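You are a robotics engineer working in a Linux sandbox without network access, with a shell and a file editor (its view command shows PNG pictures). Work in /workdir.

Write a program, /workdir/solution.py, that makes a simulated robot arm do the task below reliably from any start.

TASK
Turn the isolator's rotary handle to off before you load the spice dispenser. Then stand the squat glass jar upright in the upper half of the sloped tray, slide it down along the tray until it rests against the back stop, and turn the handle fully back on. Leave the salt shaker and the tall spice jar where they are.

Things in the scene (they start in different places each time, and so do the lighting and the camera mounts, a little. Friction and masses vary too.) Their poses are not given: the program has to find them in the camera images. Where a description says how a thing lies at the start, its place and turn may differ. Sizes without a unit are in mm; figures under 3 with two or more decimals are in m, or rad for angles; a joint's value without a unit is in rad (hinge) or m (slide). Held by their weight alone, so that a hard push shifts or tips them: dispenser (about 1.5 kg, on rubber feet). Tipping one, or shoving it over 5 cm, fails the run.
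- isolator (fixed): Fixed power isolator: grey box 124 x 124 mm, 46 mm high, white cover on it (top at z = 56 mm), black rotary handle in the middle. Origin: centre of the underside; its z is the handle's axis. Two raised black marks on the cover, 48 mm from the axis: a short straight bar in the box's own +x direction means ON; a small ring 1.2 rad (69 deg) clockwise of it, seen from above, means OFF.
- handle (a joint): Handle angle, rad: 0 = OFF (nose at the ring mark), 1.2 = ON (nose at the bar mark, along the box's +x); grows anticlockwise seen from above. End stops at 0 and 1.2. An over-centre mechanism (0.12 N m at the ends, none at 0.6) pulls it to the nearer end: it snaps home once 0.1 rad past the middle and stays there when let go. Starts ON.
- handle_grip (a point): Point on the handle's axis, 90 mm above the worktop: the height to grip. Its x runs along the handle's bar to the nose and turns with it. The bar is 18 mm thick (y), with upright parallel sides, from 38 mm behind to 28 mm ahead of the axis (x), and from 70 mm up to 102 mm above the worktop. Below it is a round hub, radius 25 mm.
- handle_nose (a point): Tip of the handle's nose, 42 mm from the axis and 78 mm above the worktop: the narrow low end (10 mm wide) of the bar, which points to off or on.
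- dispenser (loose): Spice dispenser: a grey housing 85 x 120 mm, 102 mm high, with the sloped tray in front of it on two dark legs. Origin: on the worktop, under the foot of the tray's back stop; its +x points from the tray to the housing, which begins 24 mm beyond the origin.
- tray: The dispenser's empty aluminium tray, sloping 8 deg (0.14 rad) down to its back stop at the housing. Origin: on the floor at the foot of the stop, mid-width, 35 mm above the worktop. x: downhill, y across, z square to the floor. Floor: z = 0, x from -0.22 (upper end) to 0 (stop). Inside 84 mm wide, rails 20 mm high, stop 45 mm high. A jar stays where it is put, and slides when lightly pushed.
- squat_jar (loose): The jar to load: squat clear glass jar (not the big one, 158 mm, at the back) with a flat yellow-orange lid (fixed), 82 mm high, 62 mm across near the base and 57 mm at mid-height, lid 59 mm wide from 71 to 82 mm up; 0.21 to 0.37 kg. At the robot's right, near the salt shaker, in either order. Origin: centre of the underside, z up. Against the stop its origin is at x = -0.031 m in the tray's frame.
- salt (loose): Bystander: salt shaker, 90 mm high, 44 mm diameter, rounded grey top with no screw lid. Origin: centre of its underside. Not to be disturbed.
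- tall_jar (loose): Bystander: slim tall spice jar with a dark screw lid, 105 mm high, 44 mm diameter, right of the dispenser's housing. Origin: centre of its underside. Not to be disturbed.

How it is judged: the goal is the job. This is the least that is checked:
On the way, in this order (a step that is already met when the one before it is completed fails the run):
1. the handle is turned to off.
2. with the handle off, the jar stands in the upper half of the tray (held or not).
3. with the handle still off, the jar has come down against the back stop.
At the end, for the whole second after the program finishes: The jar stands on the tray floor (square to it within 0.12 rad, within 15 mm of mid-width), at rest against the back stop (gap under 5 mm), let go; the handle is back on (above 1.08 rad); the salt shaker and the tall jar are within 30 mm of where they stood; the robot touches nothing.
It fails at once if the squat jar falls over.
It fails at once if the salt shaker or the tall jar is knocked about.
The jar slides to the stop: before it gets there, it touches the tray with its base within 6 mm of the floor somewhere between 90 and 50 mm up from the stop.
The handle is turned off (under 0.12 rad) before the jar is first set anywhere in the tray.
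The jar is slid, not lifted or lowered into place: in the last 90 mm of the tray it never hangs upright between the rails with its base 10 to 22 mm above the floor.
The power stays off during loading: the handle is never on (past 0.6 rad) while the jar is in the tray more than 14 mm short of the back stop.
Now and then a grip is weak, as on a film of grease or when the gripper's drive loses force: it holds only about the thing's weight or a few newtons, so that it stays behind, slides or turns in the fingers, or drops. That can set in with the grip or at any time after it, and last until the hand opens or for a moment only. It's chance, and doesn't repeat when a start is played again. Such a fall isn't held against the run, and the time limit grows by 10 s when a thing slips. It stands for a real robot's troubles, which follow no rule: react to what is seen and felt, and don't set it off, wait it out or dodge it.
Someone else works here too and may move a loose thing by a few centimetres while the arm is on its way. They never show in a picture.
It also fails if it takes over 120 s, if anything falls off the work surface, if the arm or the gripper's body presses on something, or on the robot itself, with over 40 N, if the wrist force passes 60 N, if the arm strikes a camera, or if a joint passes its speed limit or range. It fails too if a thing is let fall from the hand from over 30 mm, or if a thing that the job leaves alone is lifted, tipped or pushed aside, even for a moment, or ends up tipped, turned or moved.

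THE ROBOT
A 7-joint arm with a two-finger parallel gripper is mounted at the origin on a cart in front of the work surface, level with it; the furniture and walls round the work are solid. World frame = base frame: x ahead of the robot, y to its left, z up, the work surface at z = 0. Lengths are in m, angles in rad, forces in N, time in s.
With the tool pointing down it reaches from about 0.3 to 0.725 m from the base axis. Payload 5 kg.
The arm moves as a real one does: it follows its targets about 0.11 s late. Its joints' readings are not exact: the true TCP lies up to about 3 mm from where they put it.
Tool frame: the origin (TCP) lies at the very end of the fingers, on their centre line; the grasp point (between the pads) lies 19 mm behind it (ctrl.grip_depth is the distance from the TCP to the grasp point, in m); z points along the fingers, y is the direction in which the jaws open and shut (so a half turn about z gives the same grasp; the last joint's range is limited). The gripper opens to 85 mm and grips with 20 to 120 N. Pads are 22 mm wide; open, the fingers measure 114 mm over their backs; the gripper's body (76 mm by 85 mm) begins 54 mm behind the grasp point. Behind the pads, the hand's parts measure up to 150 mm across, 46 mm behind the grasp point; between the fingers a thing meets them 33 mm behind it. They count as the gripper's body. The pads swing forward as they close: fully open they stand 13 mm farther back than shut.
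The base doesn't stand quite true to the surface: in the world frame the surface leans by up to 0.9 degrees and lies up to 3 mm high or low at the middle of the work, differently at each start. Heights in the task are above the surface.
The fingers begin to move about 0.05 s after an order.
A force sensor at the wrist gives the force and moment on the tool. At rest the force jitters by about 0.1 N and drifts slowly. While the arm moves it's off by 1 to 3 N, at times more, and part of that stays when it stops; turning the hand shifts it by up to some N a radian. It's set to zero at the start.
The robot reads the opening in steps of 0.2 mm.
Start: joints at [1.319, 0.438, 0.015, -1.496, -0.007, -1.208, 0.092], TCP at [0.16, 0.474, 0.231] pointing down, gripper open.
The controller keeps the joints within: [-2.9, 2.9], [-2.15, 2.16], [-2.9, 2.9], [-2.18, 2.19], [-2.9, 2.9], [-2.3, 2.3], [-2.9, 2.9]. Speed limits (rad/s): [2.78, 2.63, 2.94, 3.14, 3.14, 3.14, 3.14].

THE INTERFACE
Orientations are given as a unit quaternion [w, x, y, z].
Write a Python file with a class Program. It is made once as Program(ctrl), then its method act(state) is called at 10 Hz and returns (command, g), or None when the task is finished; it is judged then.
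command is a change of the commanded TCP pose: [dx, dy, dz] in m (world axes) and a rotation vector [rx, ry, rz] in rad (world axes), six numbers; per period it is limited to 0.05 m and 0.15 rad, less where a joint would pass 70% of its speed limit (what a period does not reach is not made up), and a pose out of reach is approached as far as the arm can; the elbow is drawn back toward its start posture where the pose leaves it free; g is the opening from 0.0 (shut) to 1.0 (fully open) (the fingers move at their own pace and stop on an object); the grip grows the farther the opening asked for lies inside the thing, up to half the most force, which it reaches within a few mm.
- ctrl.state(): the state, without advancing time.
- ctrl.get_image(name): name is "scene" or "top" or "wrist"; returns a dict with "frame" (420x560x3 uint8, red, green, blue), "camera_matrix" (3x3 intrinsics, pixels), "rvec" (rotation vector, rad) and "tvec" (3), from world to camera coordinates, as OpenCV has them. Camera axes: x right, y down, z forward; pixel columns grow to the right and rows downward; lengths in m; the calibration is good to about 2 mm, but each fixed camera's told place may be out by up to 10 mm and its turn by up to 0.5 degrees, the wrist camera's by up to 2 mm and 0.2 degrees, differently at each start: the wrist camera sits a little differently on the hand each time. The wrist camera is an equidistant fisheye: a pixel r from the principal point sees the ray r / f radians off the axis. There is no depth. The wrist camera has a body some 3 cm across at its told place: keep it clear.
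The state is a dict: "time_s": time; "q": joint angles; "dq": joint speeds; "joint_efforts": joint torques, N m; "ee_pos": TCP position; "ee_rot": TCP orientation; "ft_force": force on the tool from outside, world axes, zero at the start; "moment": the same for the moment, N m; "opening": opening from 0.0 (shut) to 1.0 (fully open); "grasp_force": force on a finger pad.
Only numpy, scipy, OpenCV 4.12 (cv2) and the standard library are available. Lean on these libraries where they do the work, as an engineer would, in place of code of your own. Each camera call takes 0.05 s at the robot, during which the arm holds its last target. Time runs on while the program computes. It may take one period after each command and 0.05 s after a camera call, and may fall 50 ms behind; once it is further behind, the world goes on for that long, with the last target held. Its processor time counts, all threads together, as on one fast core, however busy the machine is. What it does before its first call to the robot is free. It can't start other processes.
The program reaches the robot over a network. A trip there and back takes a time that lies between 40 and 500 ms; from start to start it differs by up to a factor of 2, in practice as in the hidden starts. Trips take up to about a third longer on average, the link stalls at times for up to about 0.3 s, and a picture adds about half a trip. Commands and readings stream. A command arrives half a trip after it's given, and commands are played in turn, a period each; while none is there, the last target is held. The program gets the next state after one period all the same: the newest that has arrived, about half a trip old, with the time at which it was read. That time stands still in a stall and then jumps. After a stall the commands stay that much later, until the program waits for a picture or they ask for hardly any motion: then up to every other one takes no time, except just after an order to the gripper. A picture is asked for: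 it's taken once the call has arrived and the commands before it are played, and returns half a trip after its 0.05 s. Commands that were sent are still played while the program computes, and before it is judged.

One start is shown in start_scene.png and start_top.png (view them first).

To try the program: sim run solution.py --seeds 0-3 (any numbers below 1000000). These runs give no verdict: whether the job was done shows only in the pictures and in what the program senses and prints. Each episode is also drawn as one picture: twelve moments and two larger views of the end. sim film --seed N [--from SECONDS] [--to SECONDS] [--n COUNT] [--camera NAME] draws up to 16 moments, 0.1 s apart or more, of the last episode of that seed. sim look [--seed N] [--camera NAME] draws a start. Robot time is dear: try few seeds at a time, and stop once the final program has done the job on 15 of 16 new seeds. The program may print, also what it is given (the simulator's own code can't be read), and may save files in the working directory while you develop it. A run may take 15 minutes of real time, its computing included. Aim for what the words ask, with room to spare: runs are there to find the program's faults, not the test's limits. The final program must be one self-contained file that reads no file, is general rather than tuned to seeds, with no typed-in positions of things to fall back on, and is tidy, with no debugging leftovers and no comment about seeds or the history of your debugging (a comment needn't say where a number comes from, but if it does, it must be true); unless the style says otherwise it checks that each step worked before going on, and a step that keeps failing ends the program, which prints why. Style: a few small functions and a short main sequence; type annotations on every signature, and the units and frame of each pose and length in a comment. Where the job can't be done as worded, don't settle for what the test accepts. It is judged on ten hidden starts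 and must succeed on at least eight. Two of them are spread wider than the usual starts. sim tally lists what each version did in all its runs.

View /workdir/start_scene.png

View /workdir/start_top.png

```bash
cd /workdir; ls -la; sim --help; sim run --help; sim look --help; sim film --help; nproc; python3 -c "import cv2,scipy,numpy;print(cv2.__version__,scipy.__version__,numpy.__version__)"
```

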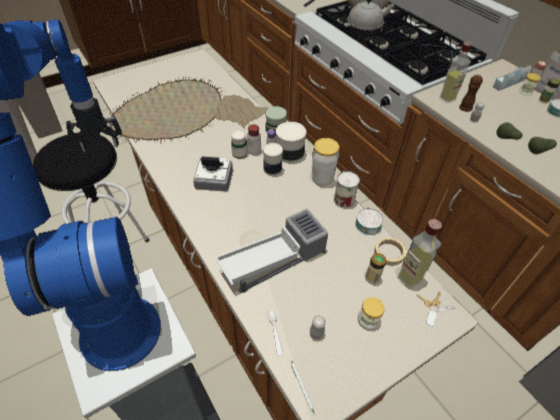

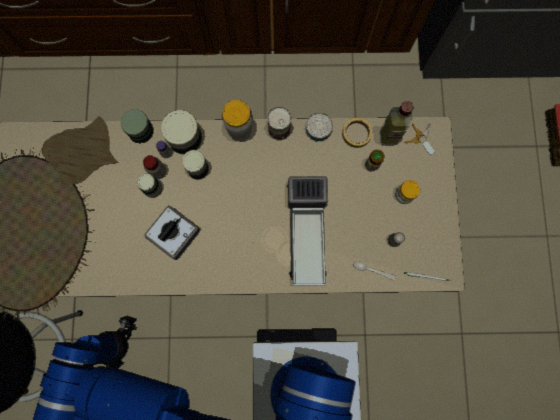

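```text
total 768
drwxr-xr-x  3 agent agent   4096 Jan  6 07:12 .
drwxr-xr-x 23 root  root    4096 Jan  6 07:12 ..
drwxr-xr-x  2 agent agent   4096 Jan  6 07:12 pics
-rw-r--r--  1 agent agent 398563 Jan  1  1970 start_scene.png
-rw-r--r--  1 agent agent 369745 Jan  1  1970 start_top.png
usage: sim [-h] {run,look,film,tally} ...

positional arguments:
  {run,look,film,tally}

options:
  -h, --help            show this help message and exit
usage: sim run [-h] [--seeds SEEDS] [--film] program

positional arguments:
  program

options:
  -h, --help     show this help message and exit
  --seeds SEEDS
  --film
usage: sim look [-h] [--seed SEED] [--camera CAMERA]

options:
  -h, --help       show this help message and exit
  --seed SEED
  --camera CAMERA
usage: sim film [-h] [--seed SEED] [--from START] [--to STOP] [--n N]
                [--camera CAMERA]

options:
  -h, --help       show this help message and exit
  --seed SEED
  --from START
  --to STOP
  --n N
  --camera CAMERA
4
4.12.0 1.16.1 2.3.5
```

```bash
cd /workdir; for s in 1 2 3 4 5 6; do sim look --seed $s --camera top; done; sim look --seed 1 --camera wrist;  sim look --seed 1; ls -la pics; sim tally
```

```text
picture: /workdir/pics/look_1.png
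picture: /workdir/pics/look_2.png
picture: /workdir/pics/look_3.png
picture: /workdir/pics/look_4.png
picture: /workdir/pics/look_5.png
picture: /workdir/pics/look_6.png
picture: /workdir/pics/look_7.png
picture: /workdir/pics/look_8.png
total 2932
drwxr-xr-x 2 agent agent   4096 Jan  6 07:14 .
drwxr-xr-x 3 agent agent   4096 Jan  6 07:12 ..
-rw-r--r-- 1 agent agent 366530 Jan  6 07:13 look_1.png
-rw-r--r-- 1 agent agent 370928 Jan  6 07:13 look_2.png
-rw-r--r-- 1 agent agent 368729 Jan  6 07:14 look_3.png
-rw-r--r-- 1 agent agent 370345 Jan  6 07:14 look_4.png
-rw-r--r-- 1 agent agent 370650 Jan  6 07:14 look_5.png
-rw-r--r-- 1 agent agent 365070 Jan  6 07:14 look_6.png
-rw-r--r-- 1 agent agent 374429 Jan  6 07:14 look_7.png
-rw-r--r-- 1 agent agent 388878 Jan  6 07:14 look_8.png
no runs yet
```

```bash
cd /workdir; python3 -c "
import cv2,numpy as np
ims=[cv2.resize(cv2.imread(f'pics/look_{i}.png')[80:320,100:480],None,fx=2,fy=2,interpolation=cv2.INTER_CUBIC) for i in range(1,7)]
cv2.imwrite('m.png',np.vstack([np.hstack(ims[i:i+2]) for i in (0,2,4)]))"
```

View /workdir/m.png

View /workdir/pics/look_7.png

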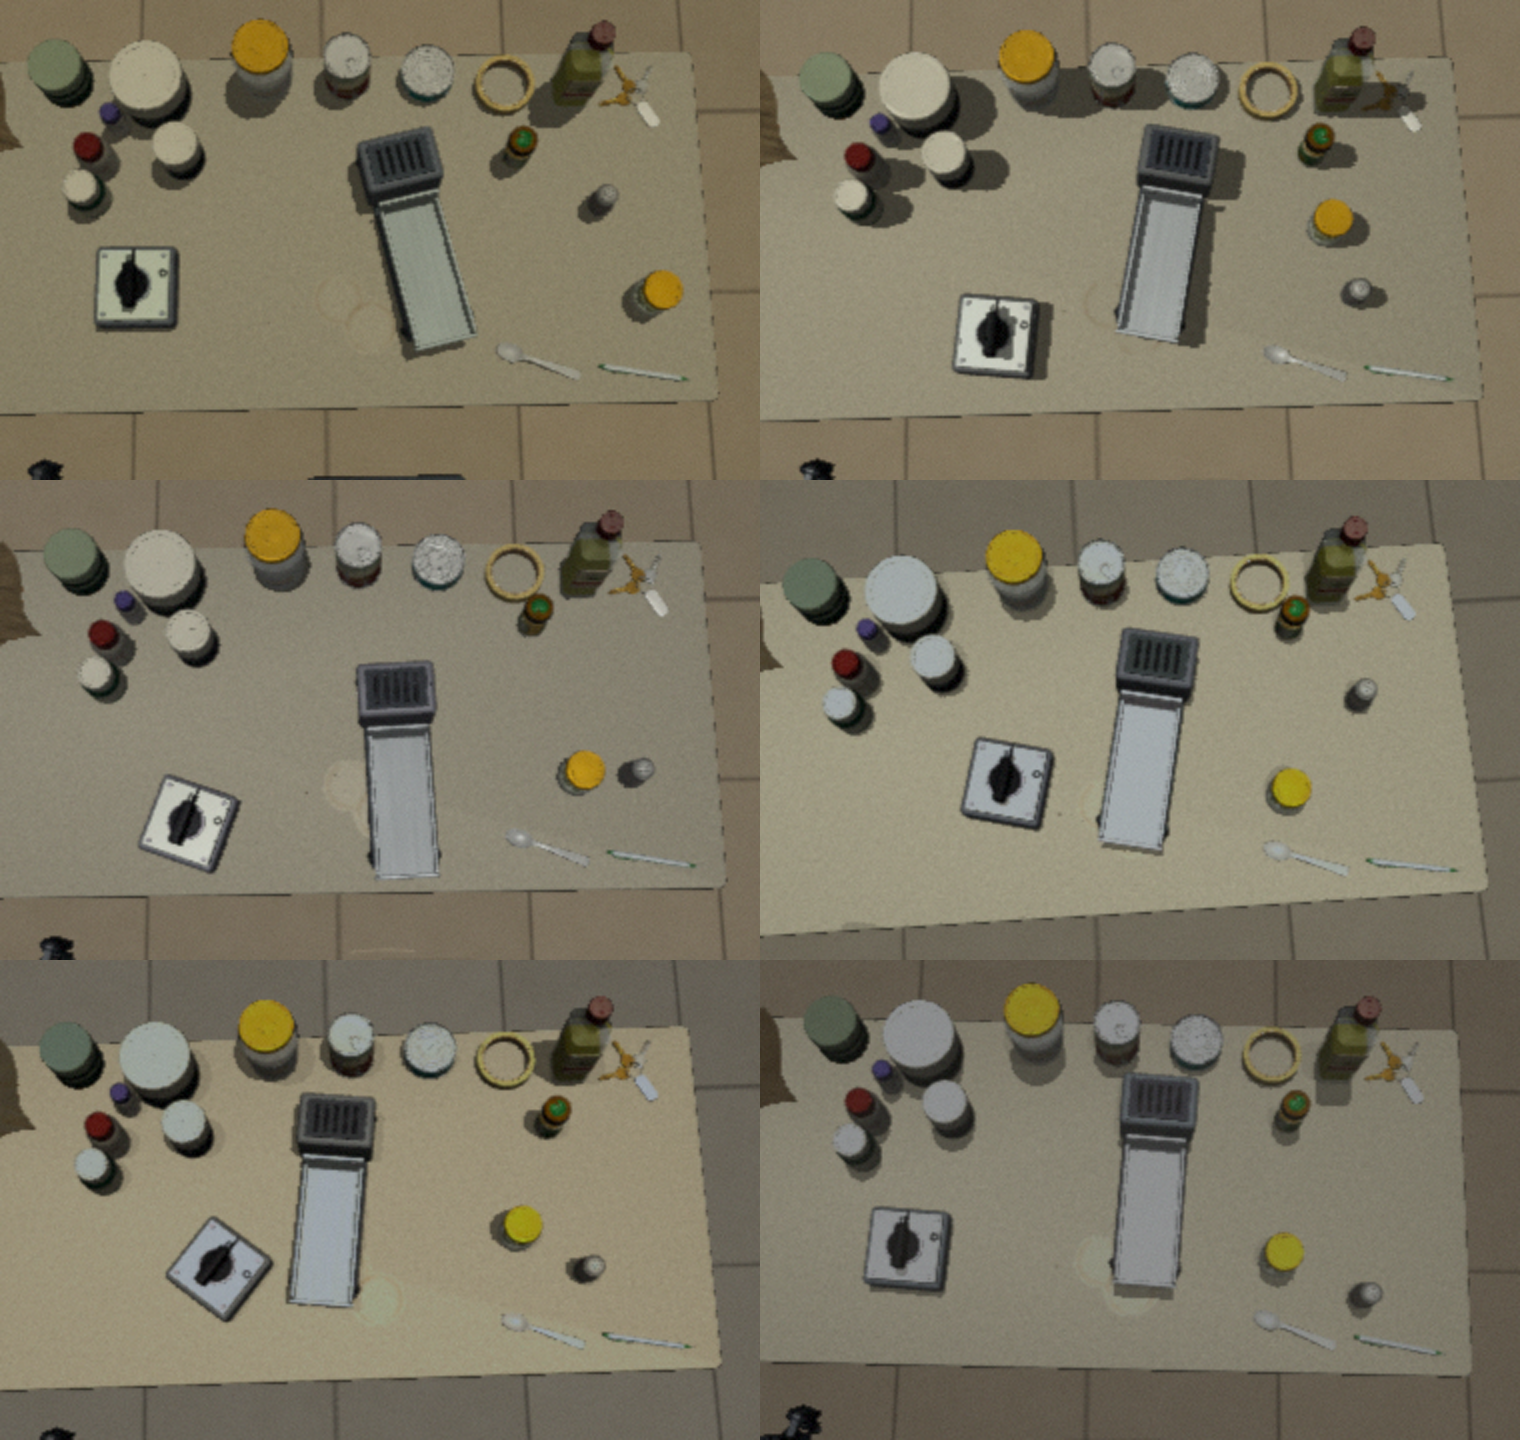

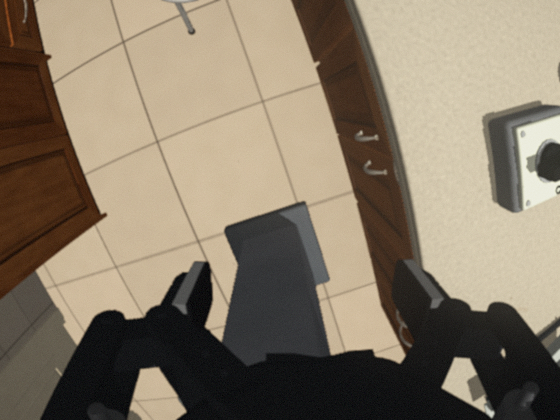

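```bash
cd /workdir; mkdir -p d; cat > probe0.py <<'E'
import numpy as np, pickle, time, os
class Program:
    def __init__(s, ctrl):
        s.c=ctrl
        print([a for a in dir(ctrl) if not a.startswith('_')], ctrl.grip_depth)
    def act(s, st):
        print(st)
        D={n:s.c.get_image(n) for n in ('top','scene','wrist')}
        for n in D: print(n,{k:v for k,v in D[n].items() if k!='frame'})
        print(s.c.state()['time_s'])
        D['st']=st
        pickle.dump(D,open('/workdir/d/p0_%d.pkl'%time.time(),'wb'))
        return None
E
time sim run probe0.py --seeds 1; ls d
```

```text
seed 1: ran (2.31 s)
  peaks (forces smoothed over 0.04 s; joint_speed as a share of its limit): {'wrist_N': 0.03, 'joint_speed': 0.0}
  printed:
    ['MotionError', 'get_image', 'grip_depth', 'state'] 0.0187
    {'time_s': 0.0, 'q': array([ 1.31931546,  0.43814725,  0.01509209, -1.49682748, -0.00670723,
           -1.207989  ,  0.091691  ]), 'dq': array([-1.33927232e-03, -8.17308721e-05,  1.58280540e-03,  1.22812938e-03,
            9.89262375e-04,  1.30562052e-03,  4.94056659e-04]), 'joint_efforts': array([-7.21866971e-01, -7.09291339e+01, -3.62298116e+00,  1.89578674e+01,
           -1.11871701e+00,  8.75583945e-03,  1.92187245e-02]), 'ee_pos': array([0.16032609, 0.47319455, 0.23076429]), 'ee_rot': array([ 3.80530142e-04,  8.12672915e-01,  5.82719738e-01, -5.43193248e-04]), 'ft_force': array([0., 0., 0.]), 'moment': array([ 0.00331499, -0.00758455,  0.00224397]), 'grasp_force': 0.0, 'opening': 1.0002927400468384}
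    top {'camera_matrix': array([[536.21574534,   0.        , 280.24548048],
           [  0.        , 536.21574534, 202.59662106],
           [  0.        ,   0.        ,   1.        ]]), 'rvec': array([ 2.11334371, -2.15366782,  0.18247383]), 'tvec': array([0.07694289, 0.53401174, 1.61202921])}
    scene {'camera_matrix': array([[424.35053174,   0.        , 274.58300428],
           [  0.        , 424.35053174, 211.92905761],
           [  0.        ,   0.        ,   1.        ]]), 'rvec': array([ 2.3541399 , -0.6861609 ,  0.23475211]), 'tvec': array([-0.4489946 ,  0.33710257,  1.15887295])}
    wrist {'camera_matrix': array([[325.1922621 ,   0.        , 277.90497609],
           [  0.        , 325.1922621 , 204.39930814],
           [  0.        ,   0.        ,   1.        ]]), 'rvec': array([-2.80904413,  0.4622386 ,  0.06894292]), 'tvec': array([0.01392906, 0.44001576, 0.52560252])}
    0.8833
1 run
p0_1799219737.pkl

real	0m18.333s
user	0m0.035s
sys	0m0.004s
```

```bash
cd /workdir; cat > a.py <<'E'
import pickle,glob,numpy as np,cv2
from scipy.spatial.transform import Rotation as R
np.set_printoptions(precision=4,suppress=True)
D=pickle.load(open(glob.glob('d/p0*')[0],'rb'))
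for n in ('top','scene','wrist'):
    r=R.from_rotvec(D[n]['rvec']).as_matrix(); print(n,-r.T@D[n]['tvec']); print(r.T)
st=D['st'];T=R.from_quat(st['ee_rot'],scalar_first=True).as_matrix()
print(T);print(T.T@(-r.T@D['wrist']['tvec']-st['ee_pos']));print(T.T@r.T)
# rectified
im=D['top']
X,Y=np.meshgrid(np.arange(0.95,0.2,-0.001),np.arange(0.6,-0.6,-0.001),indexing='ij')
for n in ('top','scene'):
  im=D[n]
  P=np.stack([X,Y,0*X+0.056],-1).reshape(-1,3)
  r=R.from_rotvec(im['rvec']).as_matrix();c=P@r.T+im['tvec'];uv=(c/c[:,2:])@im['camera_matrix'].T
  o=cv2.remap(im['frame'],uv[:,:2].reshape(*X.shape,2).astype('f4'),None,cv2.INTER_CUBIC)
  cv2.imwrite(n+'.png',o[...,::-1])
cv2.imwrite('m.png',np.vstack([cv2.imread('top.png'),cv2.imread('scene.png')]))
E
python3 a.py
```

View /workdir/m.png

```text
top [0.2561 0.0717 1.679 ]
[[-0.0189 -0.9855  0.1685]
 [-0.9998  0.0187 -0.0029]
 [-0.0003 -0.1685 -0.9857]]
scene [ 0.129  -0.6637  1.096 ]
[[ 0.8458 -0.4137  0.3368]
 [-0.5333 -0.6406  0.5524]
 [-0.0128 -0.6469 -0.7625]]
wrist [0.1709 0.5491 0.3733]
[[ 0.9473 -0.3064 -0.0938]
 [-0.3204 -0.9055 -0.2781]
 [ 0.0003  0.2935 -0.956 ]]
[[ 0.3209  0.9471 -0.0004]
 [ 0.9471 -0.3209 -0.0013]
 [-0.0013 -0.     -1.    ]]
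[ 0.0751 -0.0143 -0.1427]
[[ 0.0005 -0.9564 -0.2922]
 [ 1.      0.0004  0.0004]
 [-0.0003 -0.2922  0.9564]]
```

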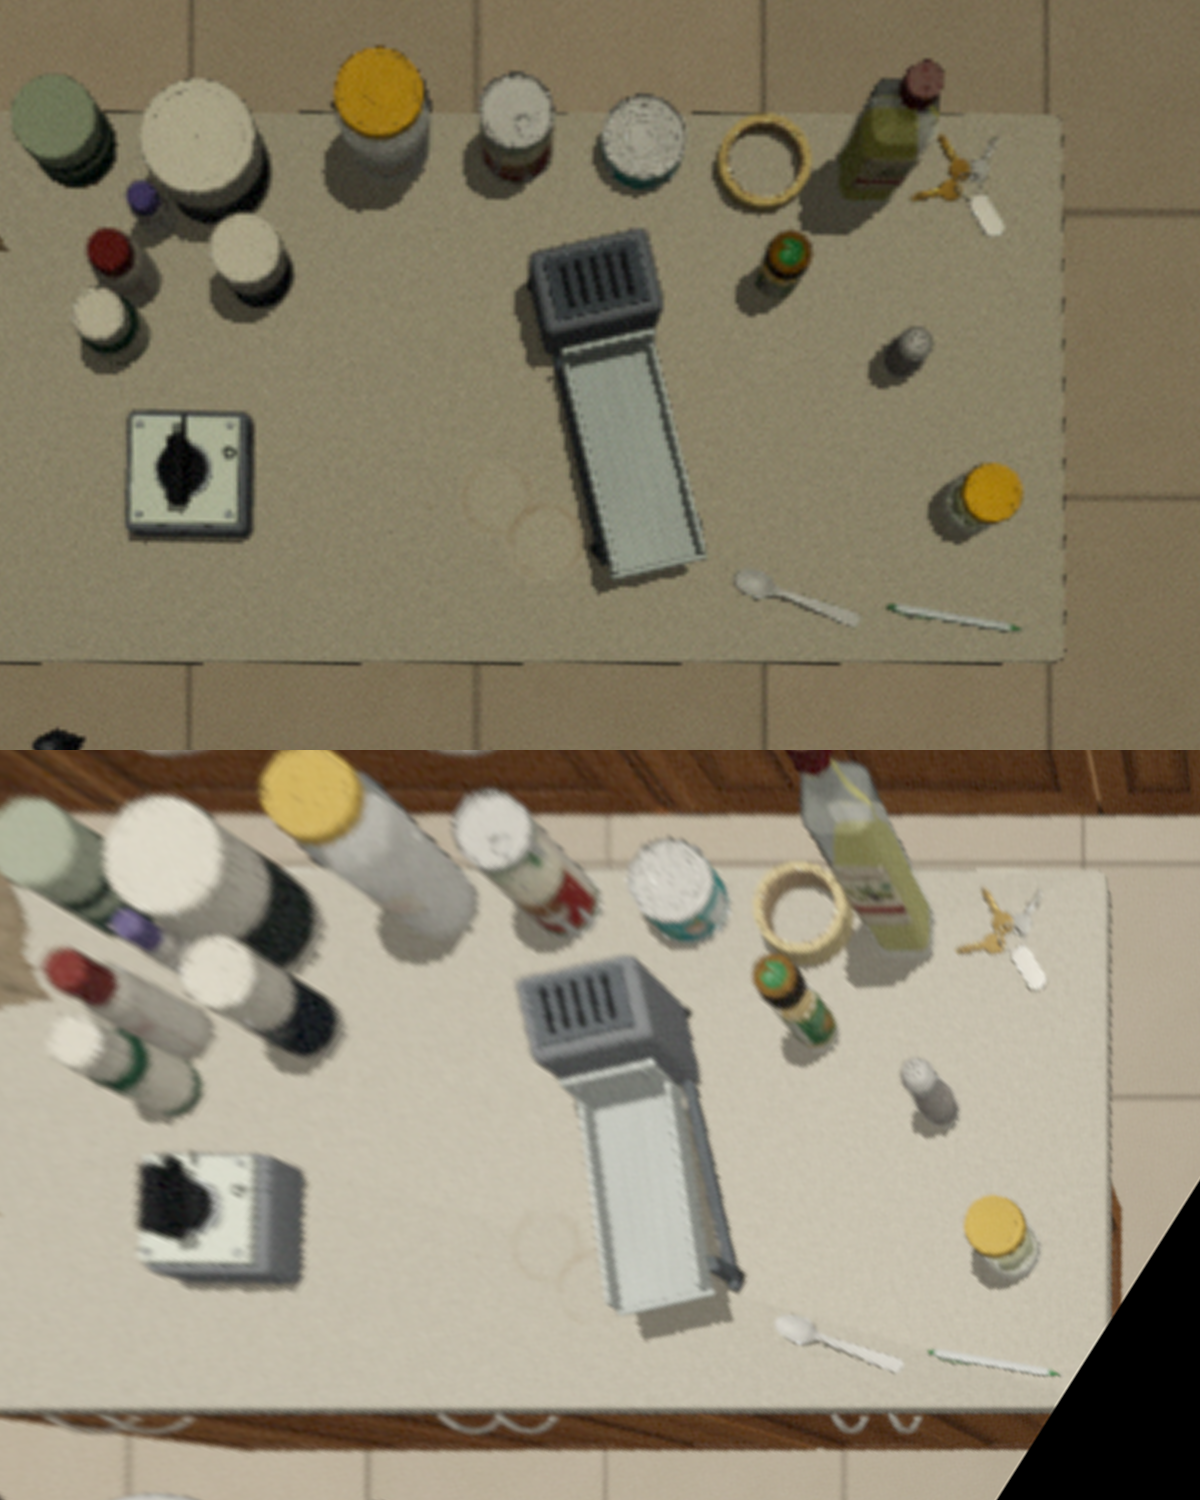

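```bash
cd /workdir; cat > probe1.py <<'E'
import numpy as np, pickle, time
from scipy.spatial.transform import Rotation as R
def down(yaw,pitch=0): return R.from_euler('z',yaw)*R.from_euler('y',pitch)*R.from_euler('x',np.pi)
class Program:
    def __init__(s, ctrl):
        s.c=ctrl; s.gen=None; s.log=[]; s.ims=[]; s.g=1.
    def act(s, st):
        s.st=st; s.log.append(st)
        if s.gen is None:
            s.p=st['ee_pos'].copy(); s.r=R.from_quat(st['ee_rot'],scalar_first=True); s.gen=s.main()
        o=next(s.gen,None)
        if o is None: pickle.dump((s.log,s.ims),open('/workdir/d/p1.pkl','wb'))
        return o
    def move(s,p,r,v=.25):
        p=np.array(p);d=p-s.p;w=(r*s.r.inv()).as_rotvec()
        n=int(max(np.linalg.norm(d)/v,np.linalg.norm(w)/.9,.3)*15)+1
        u=np.diff((1-np.cos(np.linspace(0,np.pi,n+1)))/2)
        for k in u: yield np.r_[d*k,w*k],s.g
        s.p=p;s.r=r
        for i in range(8): yield np.zeros(6),s.g
        print(round(s.st['time_s'],2),(s.st['ee_pos']-p).round(4),(R.from_quat(s.st['ee_rot'],scalar_first=True)*r.inv()).as_rotvec().round(4),s.st['q'].round(2),s.st['ft_force'].round(2))
    def shot(s,n='wrist'):
        im=s.c.get_image(n); im['st']=s.c.state(); im['name']=n; s.ims.append(im)
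    def main(s):
        for p,y in [((.45,.413,.18),0),((.48,.413,.13),0),((.48,.45,.15),-1.2),((.42,-.04,.24),.23),((.48,-.03,.18),.23),((.55,-.02,.18),.23),((.50,-.02,.2),-1.2),((.43,-.385,.2),-.3),((.455,-.385,.12),-.3),((.44,-.36,.15),-1.5)]:
            yield from s.move(p,down(y)); s.shot()
        s.g=.38
        yield from s.move((.42,-.2,.15),down(0)); s.shot(); s.shot('scene'); s.shot('top')
        yield from s.move((.28,-.1,.15),down(0))
E
time sim run probe1.py --seeds 1; python3 -c "
import pickle,cv2,numpy as np
l,ims=pickle.load(open('d/p1.pkl','rb'))
f=[i['frame'][...,::-1] for i in ims][:12]
cv2.imwrite('m.png',np.vstack([np.hstack(f[i:i+3]) for i in range(0,12,3)]))"
```

View /workdir/m.png

```text
seed 1: ran (35.98 s)
  peaks (forces smoothed over 0.04 s; joint_speed as a share of its limit): {'wrist_N': 1.25, 'joint_speed': 0.37}
  printed:
    2.81 [ 0.0001  0.0005 -0.0001] [-0.0008 -0.0004 -0.0001] [ 0.83  0.76 -0.04 -1.11  0.03 -1.27  0.8 ] [-2.08  0.06  0.17]
    4.47 [0.0016 0.0021 0.0018] [ 0.003  -0.0044  0.0012] [ 0.76  0.83  0.04 -1.11 -0.04 -1.2   0.8 ] [-1.91  0.04  0.14]
    7.76 [ 0.0001  0.0012 -0.0014] [-0.0023  0.0004  0.0008] [ 0.81  0.89  0.02 -0.94 -0.02 -1.32  2.03] [-2.57  1.23  0.57]
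    12.07 [ 0.0005 -0.0002  0.0019] [ 0.0002 -0.0048 -0.001 ] [ 0.03  0.27 -0.03 -1.72  0.01 -1.15 -0.23] [-1.43 -0.1  -0.25]
    13.9 [-0.0005 -0.      0.0002] [ 0.0002  0.0001 -0.0011] [ 0.03  0.45 -0.01 -1.64  0.   -1.05 -0.21] [-1.58 -0.09 -0.12]
    15.63 [ 0.0016 -0.0001  0.002 ] [-0.0001 -0.0055 -0.0008] [ 0.01  0.58  0.05 -1.41 -0.03 -1.15 -0.16] [-1.63 -0.24 -0.19]
    19.23 [-0.0002  0.0002  0.0004] [-0.0011  0.0004 -0.0009] [ 0.15  0.52 -0.16 -1.49  0.09 -1.14  1.18] [-2.62  1.6   0.03]
    22.66 [-0.0002 -0.0001  0.0008] [-0.001  -0.0017 -0.001 ] [-0.71  0.62  0.1  -1.29 -0.06 -1.24 -0.31] [-2.29  0.35  0.21]
    24.49 [-0.0001  0.001  -0.001 ] [0.0016 0.0008 0.0007] [-0.69  0.74  0.1  -1.32 -0.08 -1.09 -0.28] [-2.13  0.49 -0.08]
    27.74 [0.0003 0.0006 0.0006] [-0.0009 -0.0004 -0.0005] [-0.56  0.69 -0.08 -1.33  0.06 -1.12  0.85] [-2.58  2.23  0.13]
    31.48 [0.0004 0.0004 0.0017] [-0.0013 -0.0037  0.001 ] [-0.44  0.42  0.12 -1.78 -0.06 -0.94 -0.29] [-1.93  0.18  0.22]
    34.45 [-0.0004  0.0001  0.0004] [ 0.0004 -0.0004 -0.0017] [-0.01  0.18 -0.2  -2.17  0.05 -0.8  -0.25] [-1.94 -0.06  0.15]
seed 1 drawn, picture: /workdir/pics/film_2_1.png
1 run

real	1m5.707s
user	0m0.041s
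sys	0m0.012s
```

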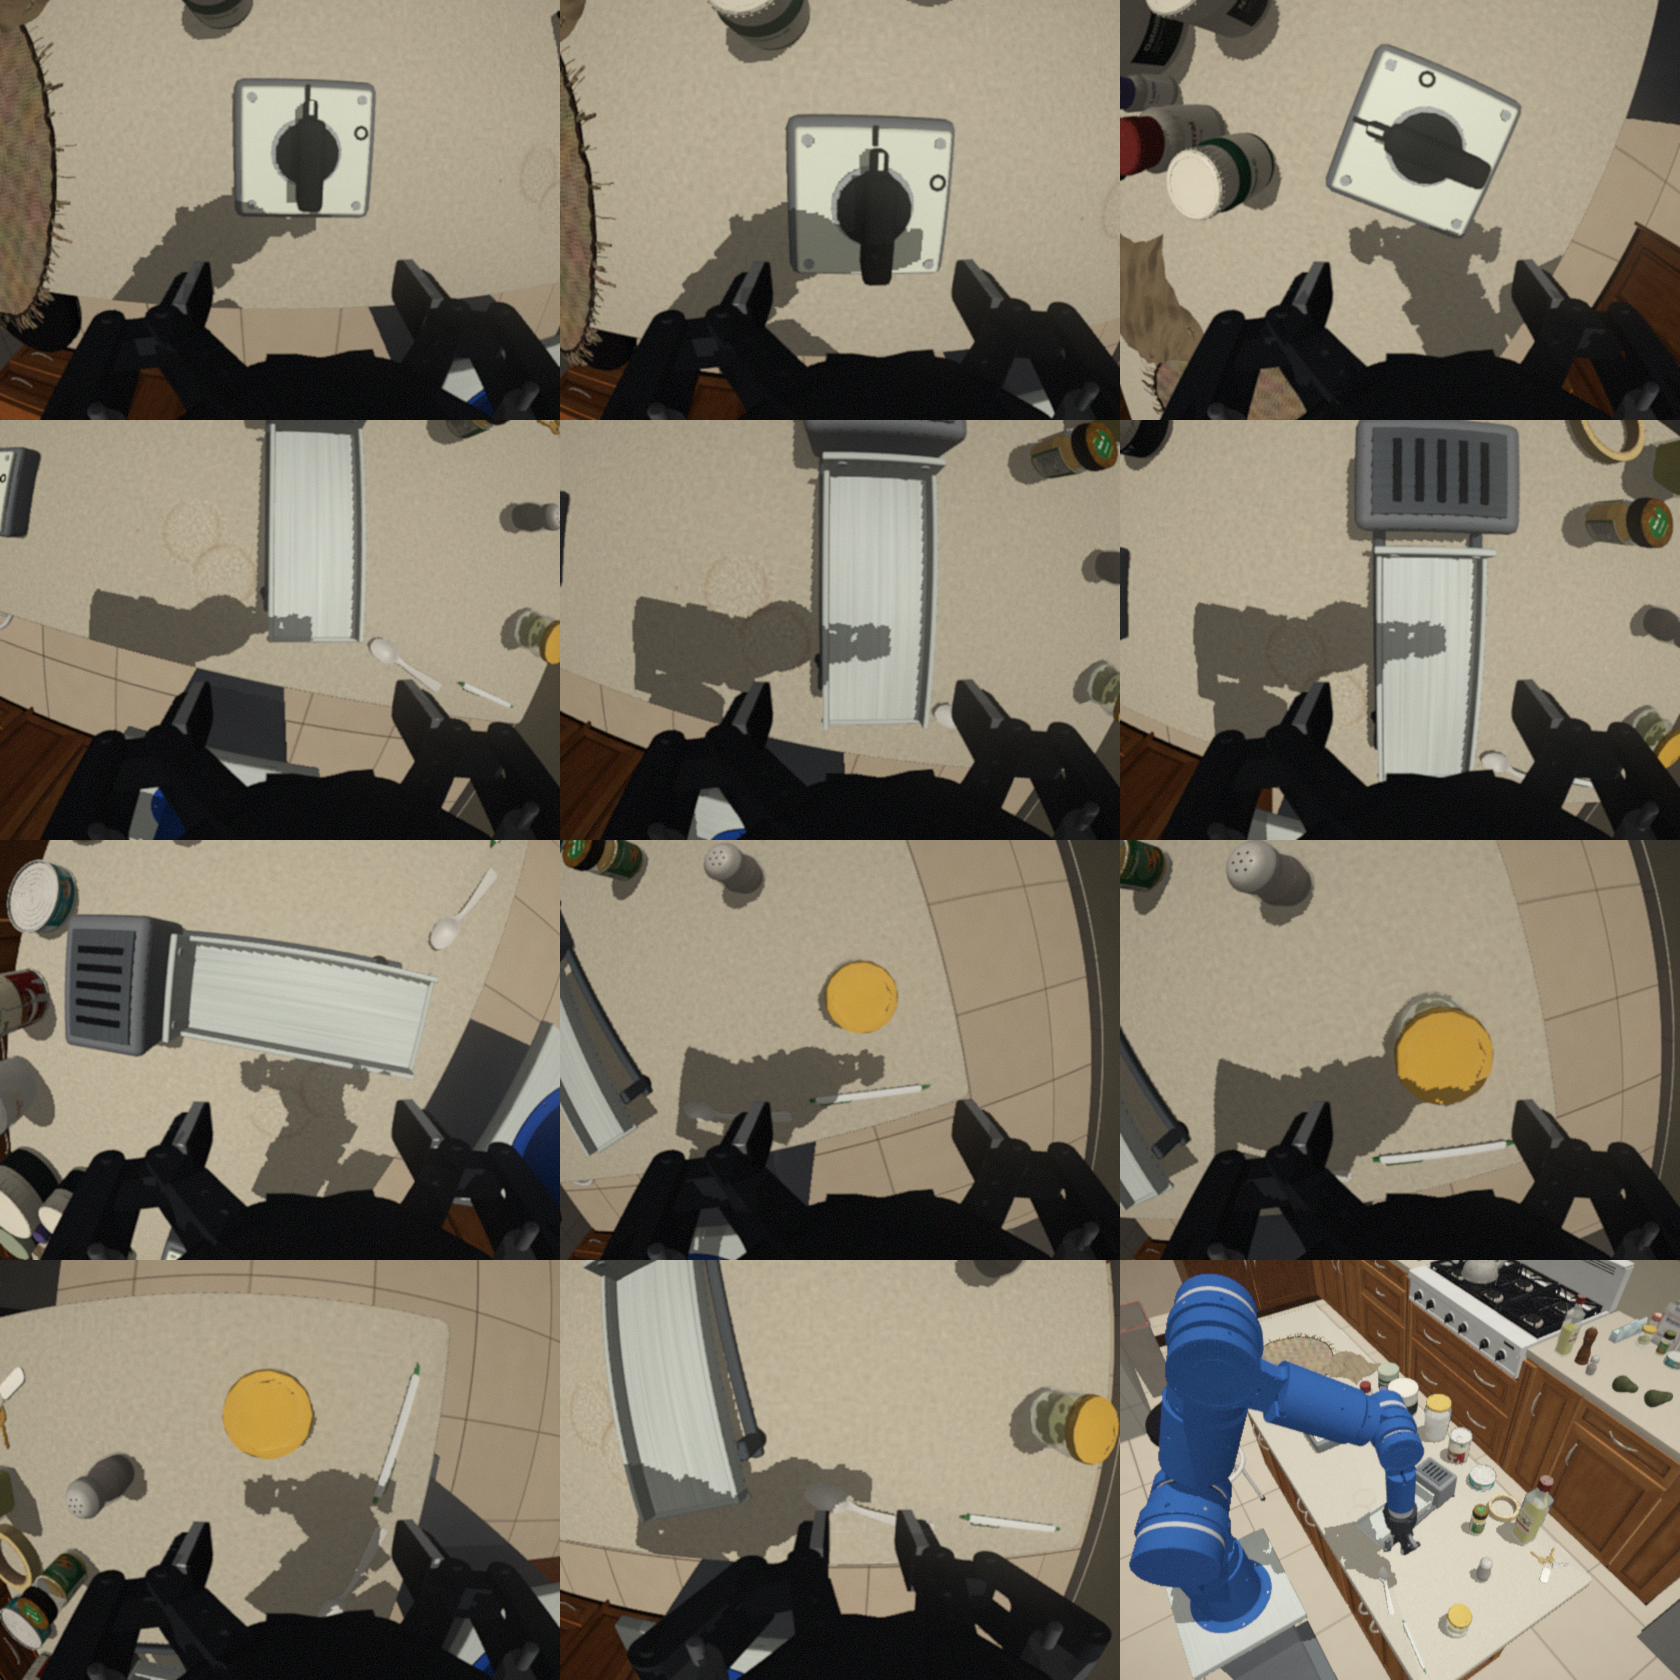

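```bash
cd /workdir; cat > cam.py <<'E'
import pickle,numpy as np,cv2
from scipy.spatial.transform import Rotation as R
np.set_printoptions(precision=4,suppress=True,linewidth=150)
def proj(im,P,fish=True):
    c=P@R.from_rotvec(im['rvec']).as_matrix().T+im['tvec'];K=im['camera_matrix']
    if fish:
        r=np.hypot(c[...,0],c[...,1])+1e-12; xy=c[...,:2]*(np.arctan2(r,c[...,2])/r)[...,None]
    else: xy=c[...,:2]/c[...,2:]
    return xy*K[0,0]+K[:2,2]
def ortho(im,o,M,xr,yr,z,s):
    X,Y=np.meshgrid(np.arange(xr[1],xr[0],-s),np.arange(yr[1],yr[0],-s),indexing='ij')
    P=np.stack([X,Y,0*X+z],-1)@M.T+o
    return cv2.remap(im['frame'],proj(im,P,im.get('name','wrist')=='wrist').astype('f4'),None,cv2.INTER_CUBIC)[...,::-1]
E
cat > a.py <<'E'
from cam import *
l,ims=pickle.load(open('d/p1.pkl','rb'))
for s in l[:55]: print(round(s['time_s'],2),s['ee_pos'],s['ft_force'].round(2),np.abs(s['dq']).max().round(4))
for im in ims[:11]:
    st=im['st'];T=R.from_quat(st['ee_rot'],scalar_first=True).as_matrix();r=R.from_rotvec(im['rvec']).as_matrix()
    print(st['time_s'],T.T@(-r.T@im['tvec']-st['ee_pos']),R.from_matrix(T.T@r.T).as_rotvec(),st['opening'])
z=lambda i,x0,y0,w,h,k:cv2.resize(ims[i]['frame'][y0:y0+h,x0:x0+w,::-1],None,fx=k,fy=k,interpolation=cv2.INTER_CUBIC)
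cv2.imwrite('m.png',np.vstack([z(6,50,60,400,190,4),np.hstack([z(5,215,0,200,190,4),z(1,210,105,200,190,4)])]))
E
python3 a.py
```

View /workdir/m.png

```text
0.0 [0.1603 0.4732 0.2308] [0. 0. 0.] 0.0016
0.0 [0.1603 0.4732 0.2308] [0. 0. 0.] 0.0016
0.11 [0.1603 0.4732 0.2308] [ 0.08 -0.03 -0.02] 0.0013
0.21 [0.1603 0.4732 0.2308] [-0.04  0.01 -0.01] 0.0019
0.32 [0.1605 0.4731 0.2308] [-0.26  0.15  0.26] 0.0774
0.4 [0.163  0.4722 0.2309] [-0.4  -0.02  0.2 ] 0.1254
0.52 [0.1726 0.4698 0.2312] [-0.84  0.61  0.76] 0.1654
0.57 [0.1782 0.4687 0.2305] [0.08 0.6  1.11] 0.1896
0.68 [0.1933 0.4662 0.2269] [-0.38  0.31 -0.63] 0.232
0.78 [0.2074 0.4632 0.2232] [-0.54 -0.01 -0.74] 0.2988
0.88 [0.2239 0.4599 0.2201] [-1.09 -0.1  -0.01] 0.3475
0.95 [0.2362 0.4573 0.218 ] [-0.58 -0.07 -0.02] 0.3791
1.1 [0.2665 0.4511 0.213 ] [-1.92 -0.2  -0.07] 0.4375
1.2 [0.2882 0.4473 0.2092] [-1.   -0.28 -0.43] 0.4686
1.27 [0.3031 0.445  0.2067] [-0.75  0.29  0.25] 0.4816
1.41 [0.3349 0.4399 0.2013] [-0.44  0.08 -0.17] 0.5048
1.47 [0.3473 0.4371 0.1991] [-0.98  0.48 -0.83] 0.5069
1.61 [0.376  0.4308 0.1939] [-2.16  1.45 -0.93] 0.4934
1.71 [0.3945 0.4267 0.1906] [-2.13 -0.43 -0.56] 0.4671
1.79 [0.4088 0.4232 0.1881] [-2.54  0.6   0.38] 0.439
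1.9 [0.4256 0.4184 0.1856] [-1.46  0.26  0.76] 0.38
1.98 [0.4355 0.4152 0.1842] [-1.79  0.36  0.19] 0.3383
2.11 [0.447  0.4117 0.1819] [-2.    0.04 -0.29] 0.2294
2.19 [0.4501 0.4118 0.1807] [-1.43  0.32 -0.32] 0.1651
2.28 [0.4509 0.4131 0.1801] [-1.69  0.2   0.18] 0.1145
2.41 [0.4507 0.414  0.1792] [-1.98 -0.03  0.13] 0.0804
2.51 [0.451  0.4147 0.1787] [-2.15  0.26  0.04] 0.0795
2.57 [0.4511 0.415  0.1785] [-2.    0.26 -0.11] 0.0813
2.65 [0.4507 0.4146 0.1784] [-1.97  0.21 -0.01] 0.0798
2.81 [0.4501 0.4135 0.1799] [-2.08  0.06  0.17] 0.0688
3.27 [0.4494 0.4129 0.1805] [-1.87  0.09 -0.1 ] 0.0018
3.37 [0.4494 0.4129 0.1805] [-2.01  0.13  0.04] 0.0018
3.48 [0.4499 0.4125 0.1806] [-2.68 -0.44  0.07] 0.0345
3.55 [0.4526 0.413  0.1805] [-2.34  0.19 -0.14] 0.0917
3.67 [0.4588 0.4137 0.1725] [-2.41  0.25  0.43] 0.1904
3.77 [0.4645 0.4122 0.1566] [-2.    0.44  0.14] 0.3105
3.88 [0.4726 0.4113 0.1393] [-2.    0.26 -1.32] 0.2913
3.97 [0.4777 0.4107 0.1285] [-1.84  0.16 -1.92] 0.1324
4.08 [0.4795 0.411  0.1259] [-1.88  0.1   0.27] 0.0439
4.16 [0.4795 0.4119 0.1257] [-1.96 -0.02 -0.21] 0.0405
4.27 [0.4798 0.4136 0.1274] [-1.76 -0.1  -0.03] 0.0485
4.38 [0.4809 0.4149 0.1303] [-1.89  0.02  0.35] 0.0436
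4.47 [0.4816 0.4151 0.1318] [-1.91  0.04  0.14] 0.0417
4.97 [0.4802 0.4136 0.1306] [-2.01 -0.05 -0.04] 0.0014
5.08 [0.4802 0.4136 0.1306] [-2.01  0.07  0.03] 0.0016
5.17 [0.4802 0.4135 0.1306] [-2.08  0.02  0.03] 0.0538
5.28 [0.4805 0.4131 0.1306] [-1.84 -0.01  0.  ] 0.1557
5.38 [0.4803 0.4135 0.1306] [-2.14  0.01 -0.33] 0.2066
5.47 [0.4802 0.4137 0.1305] [-2.35 -0.2  -0.19] 0.3508
5.54 [0.481  0.4145 0.1313] [-1.82 -0.08  0.11] 0.4176
5.67 [0.4827 0.418  0.1347] [-1.94 -0.35 -0.25] 0.561
5.77 [0.4826 0.4215 0.1378] [-2.32  0.52 -0.1 ] 0.6539
5.86 [0.4829 0.4232 0.1394] [-2.23  0.06  0.09] 0.7236
5.97 [0.483  0.4257 0.1407] [-3.19  0.1  -0.32] 0.8028
6.06 [0.4829 0.4278 0.1416] [-2.33  0.19  0.54] 0.651
3.175 [ 0.0754 -0.0143 -0.143 ] [-0.2319 -0.2316  1.5583] 1.0002927400468384
4.8667 [ 0.0753 -0.0142 -0.1427] [-0.2329 -0.2318  1.558 ] 1.0002927400468384
8.1583 [ 0.0753 -0.0144 -0.1406] [-0.2334 -0.2294  1.5586] 1.0002927400468384
12.45 [ 0.0751 -0.0144 -0.1426] [-0.233  -0.2325  1.5575] 1.0002927400468384
14.3167 [ 0.0751 -0.0143 -0.1426] [-0.2331 -0.2324  1.5577] 1.0002927400468384
15.9833 [ 0.0754 -0.0137 -0.1433] [-0.2326 -0.2308  1.5589] 1.0002927400468384
19.5833 [ 0.0752 -0.0142 -0.1427] [-0.233  -0.232   1.5583] 1.0002927400468384
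23.0833 [ 0.0751 -0.0143 -0.1426] [-0.2329 -0.2325  1.5578] 1.0002927400468384
24.8583 [ 0.0751 -0.0143 -0.1426] [-0.2331 -0.2325  1.5577] 1.0002927400468384
28.1667 [ 0.0753 -0.0143 -0.1427] [-0.2325 -0.232   1.5582] 1.0002927400468384
31.8667 [ 0.075  -0.0145 -0.1425] [-0.233  -0.2331  1.5573] 0.3789344262295082
```

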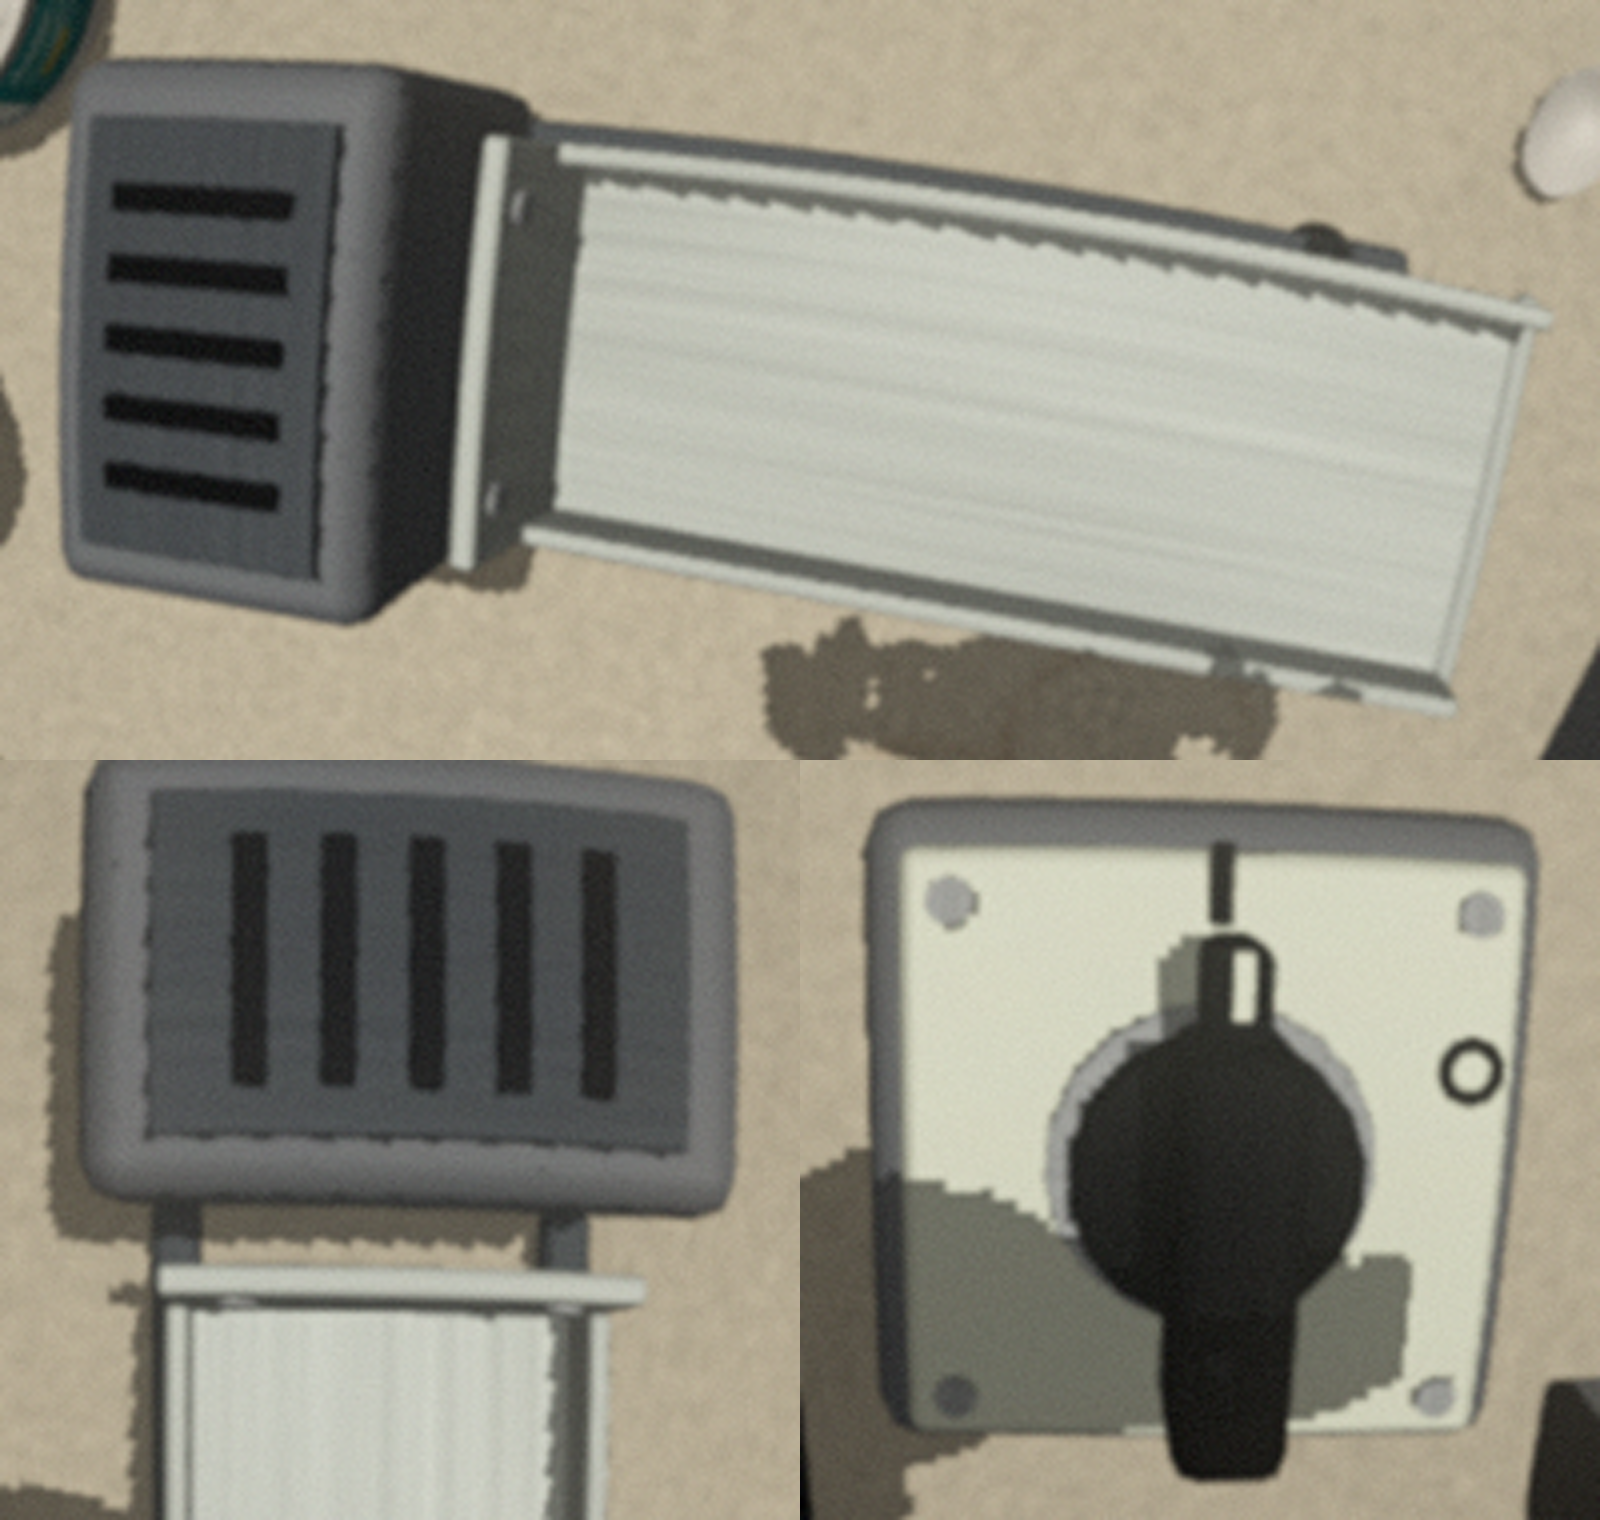

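```bash
cd /workdir; cat > a.py <<'E'
from cam import *
from scipy.optimize import least_squares
l,ims=pickle.load(open('d/p1.pkl','rb'))
def tri(obs):
    r=least_squares(lambda P:np.concatenate([proj(ims[i],P)-uv for i,uv in obs]),[.5,0,.05]);return r.x,np.abs(r.fun).max().round(2)
A=lambda u,v:(6,np.array([(u+.5)/4-.5+50,(v+.5)/4-.5+60]))
B=lambda u,v:(5,np.array([(u+.5)/4-.5+215,(v-760+.5)/4-.5]))
for n,o in dict(slotRnear=[A(293,207),B(598,1100)],slotRfar=[A(113,195),B(600,850)],slotLnear=[A(278,497),B(250,1087)],slotLfar=[A(105,475),B(250,832)],stopR=[A(496,138),B(645,1291)],stopL=[A(461,569),B(160,1280)]).items(): print(n,tri(o))
yaw=.225;M=R.from_euler('z',yaw).as_matrix();o=np.array([.6,-.005,0])
rows=[np.hstack([ortho(ims[i],o,M,(-.02,.13),(-.08,.08),.102,.0004) for i in (5,6,4)])]
Mt=M@R.from_euler('y',.14).as_matrix()
rows.append(np.hstack([ortho(ims[i],o+[0,0,.035],Mt,(-.25,.03),(-.08,.08),.02,.0004) for i in (5,6,4)]))
rows.append(np.hstack([ortho(ims[i],np.array([.48,.413,0]),np.eye(3),(-.08,.08),(-.08,.08),.056,.0004) for i in (0,1,2)]))
cv2.imwrite('m.png',np.vstack([r[:,:1200] for r in rows]))
E
python3 a.py
```

View /workdir/m.png

```text
slotRnear (array([ 0.653 , -0.0426,  0.1047]), np.float64(1.6))
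slotRfar (array([ 0.6971, -0.033 ,  0.1035]), np.float64(1.26))
slotLnear (array([0.6397, 0.0149, 0.1054]), np.float64(1.88))
slotLfar (array([0.6832, 0.0254, 0.1048]), np.float64(1.42))
stopR (array([ 0.6234, -0.0661,  0.083 ]), np.float64(1.47))
stopL (array([0.6028, 0.0234, 0.0843]), np.float64(1.41))
```

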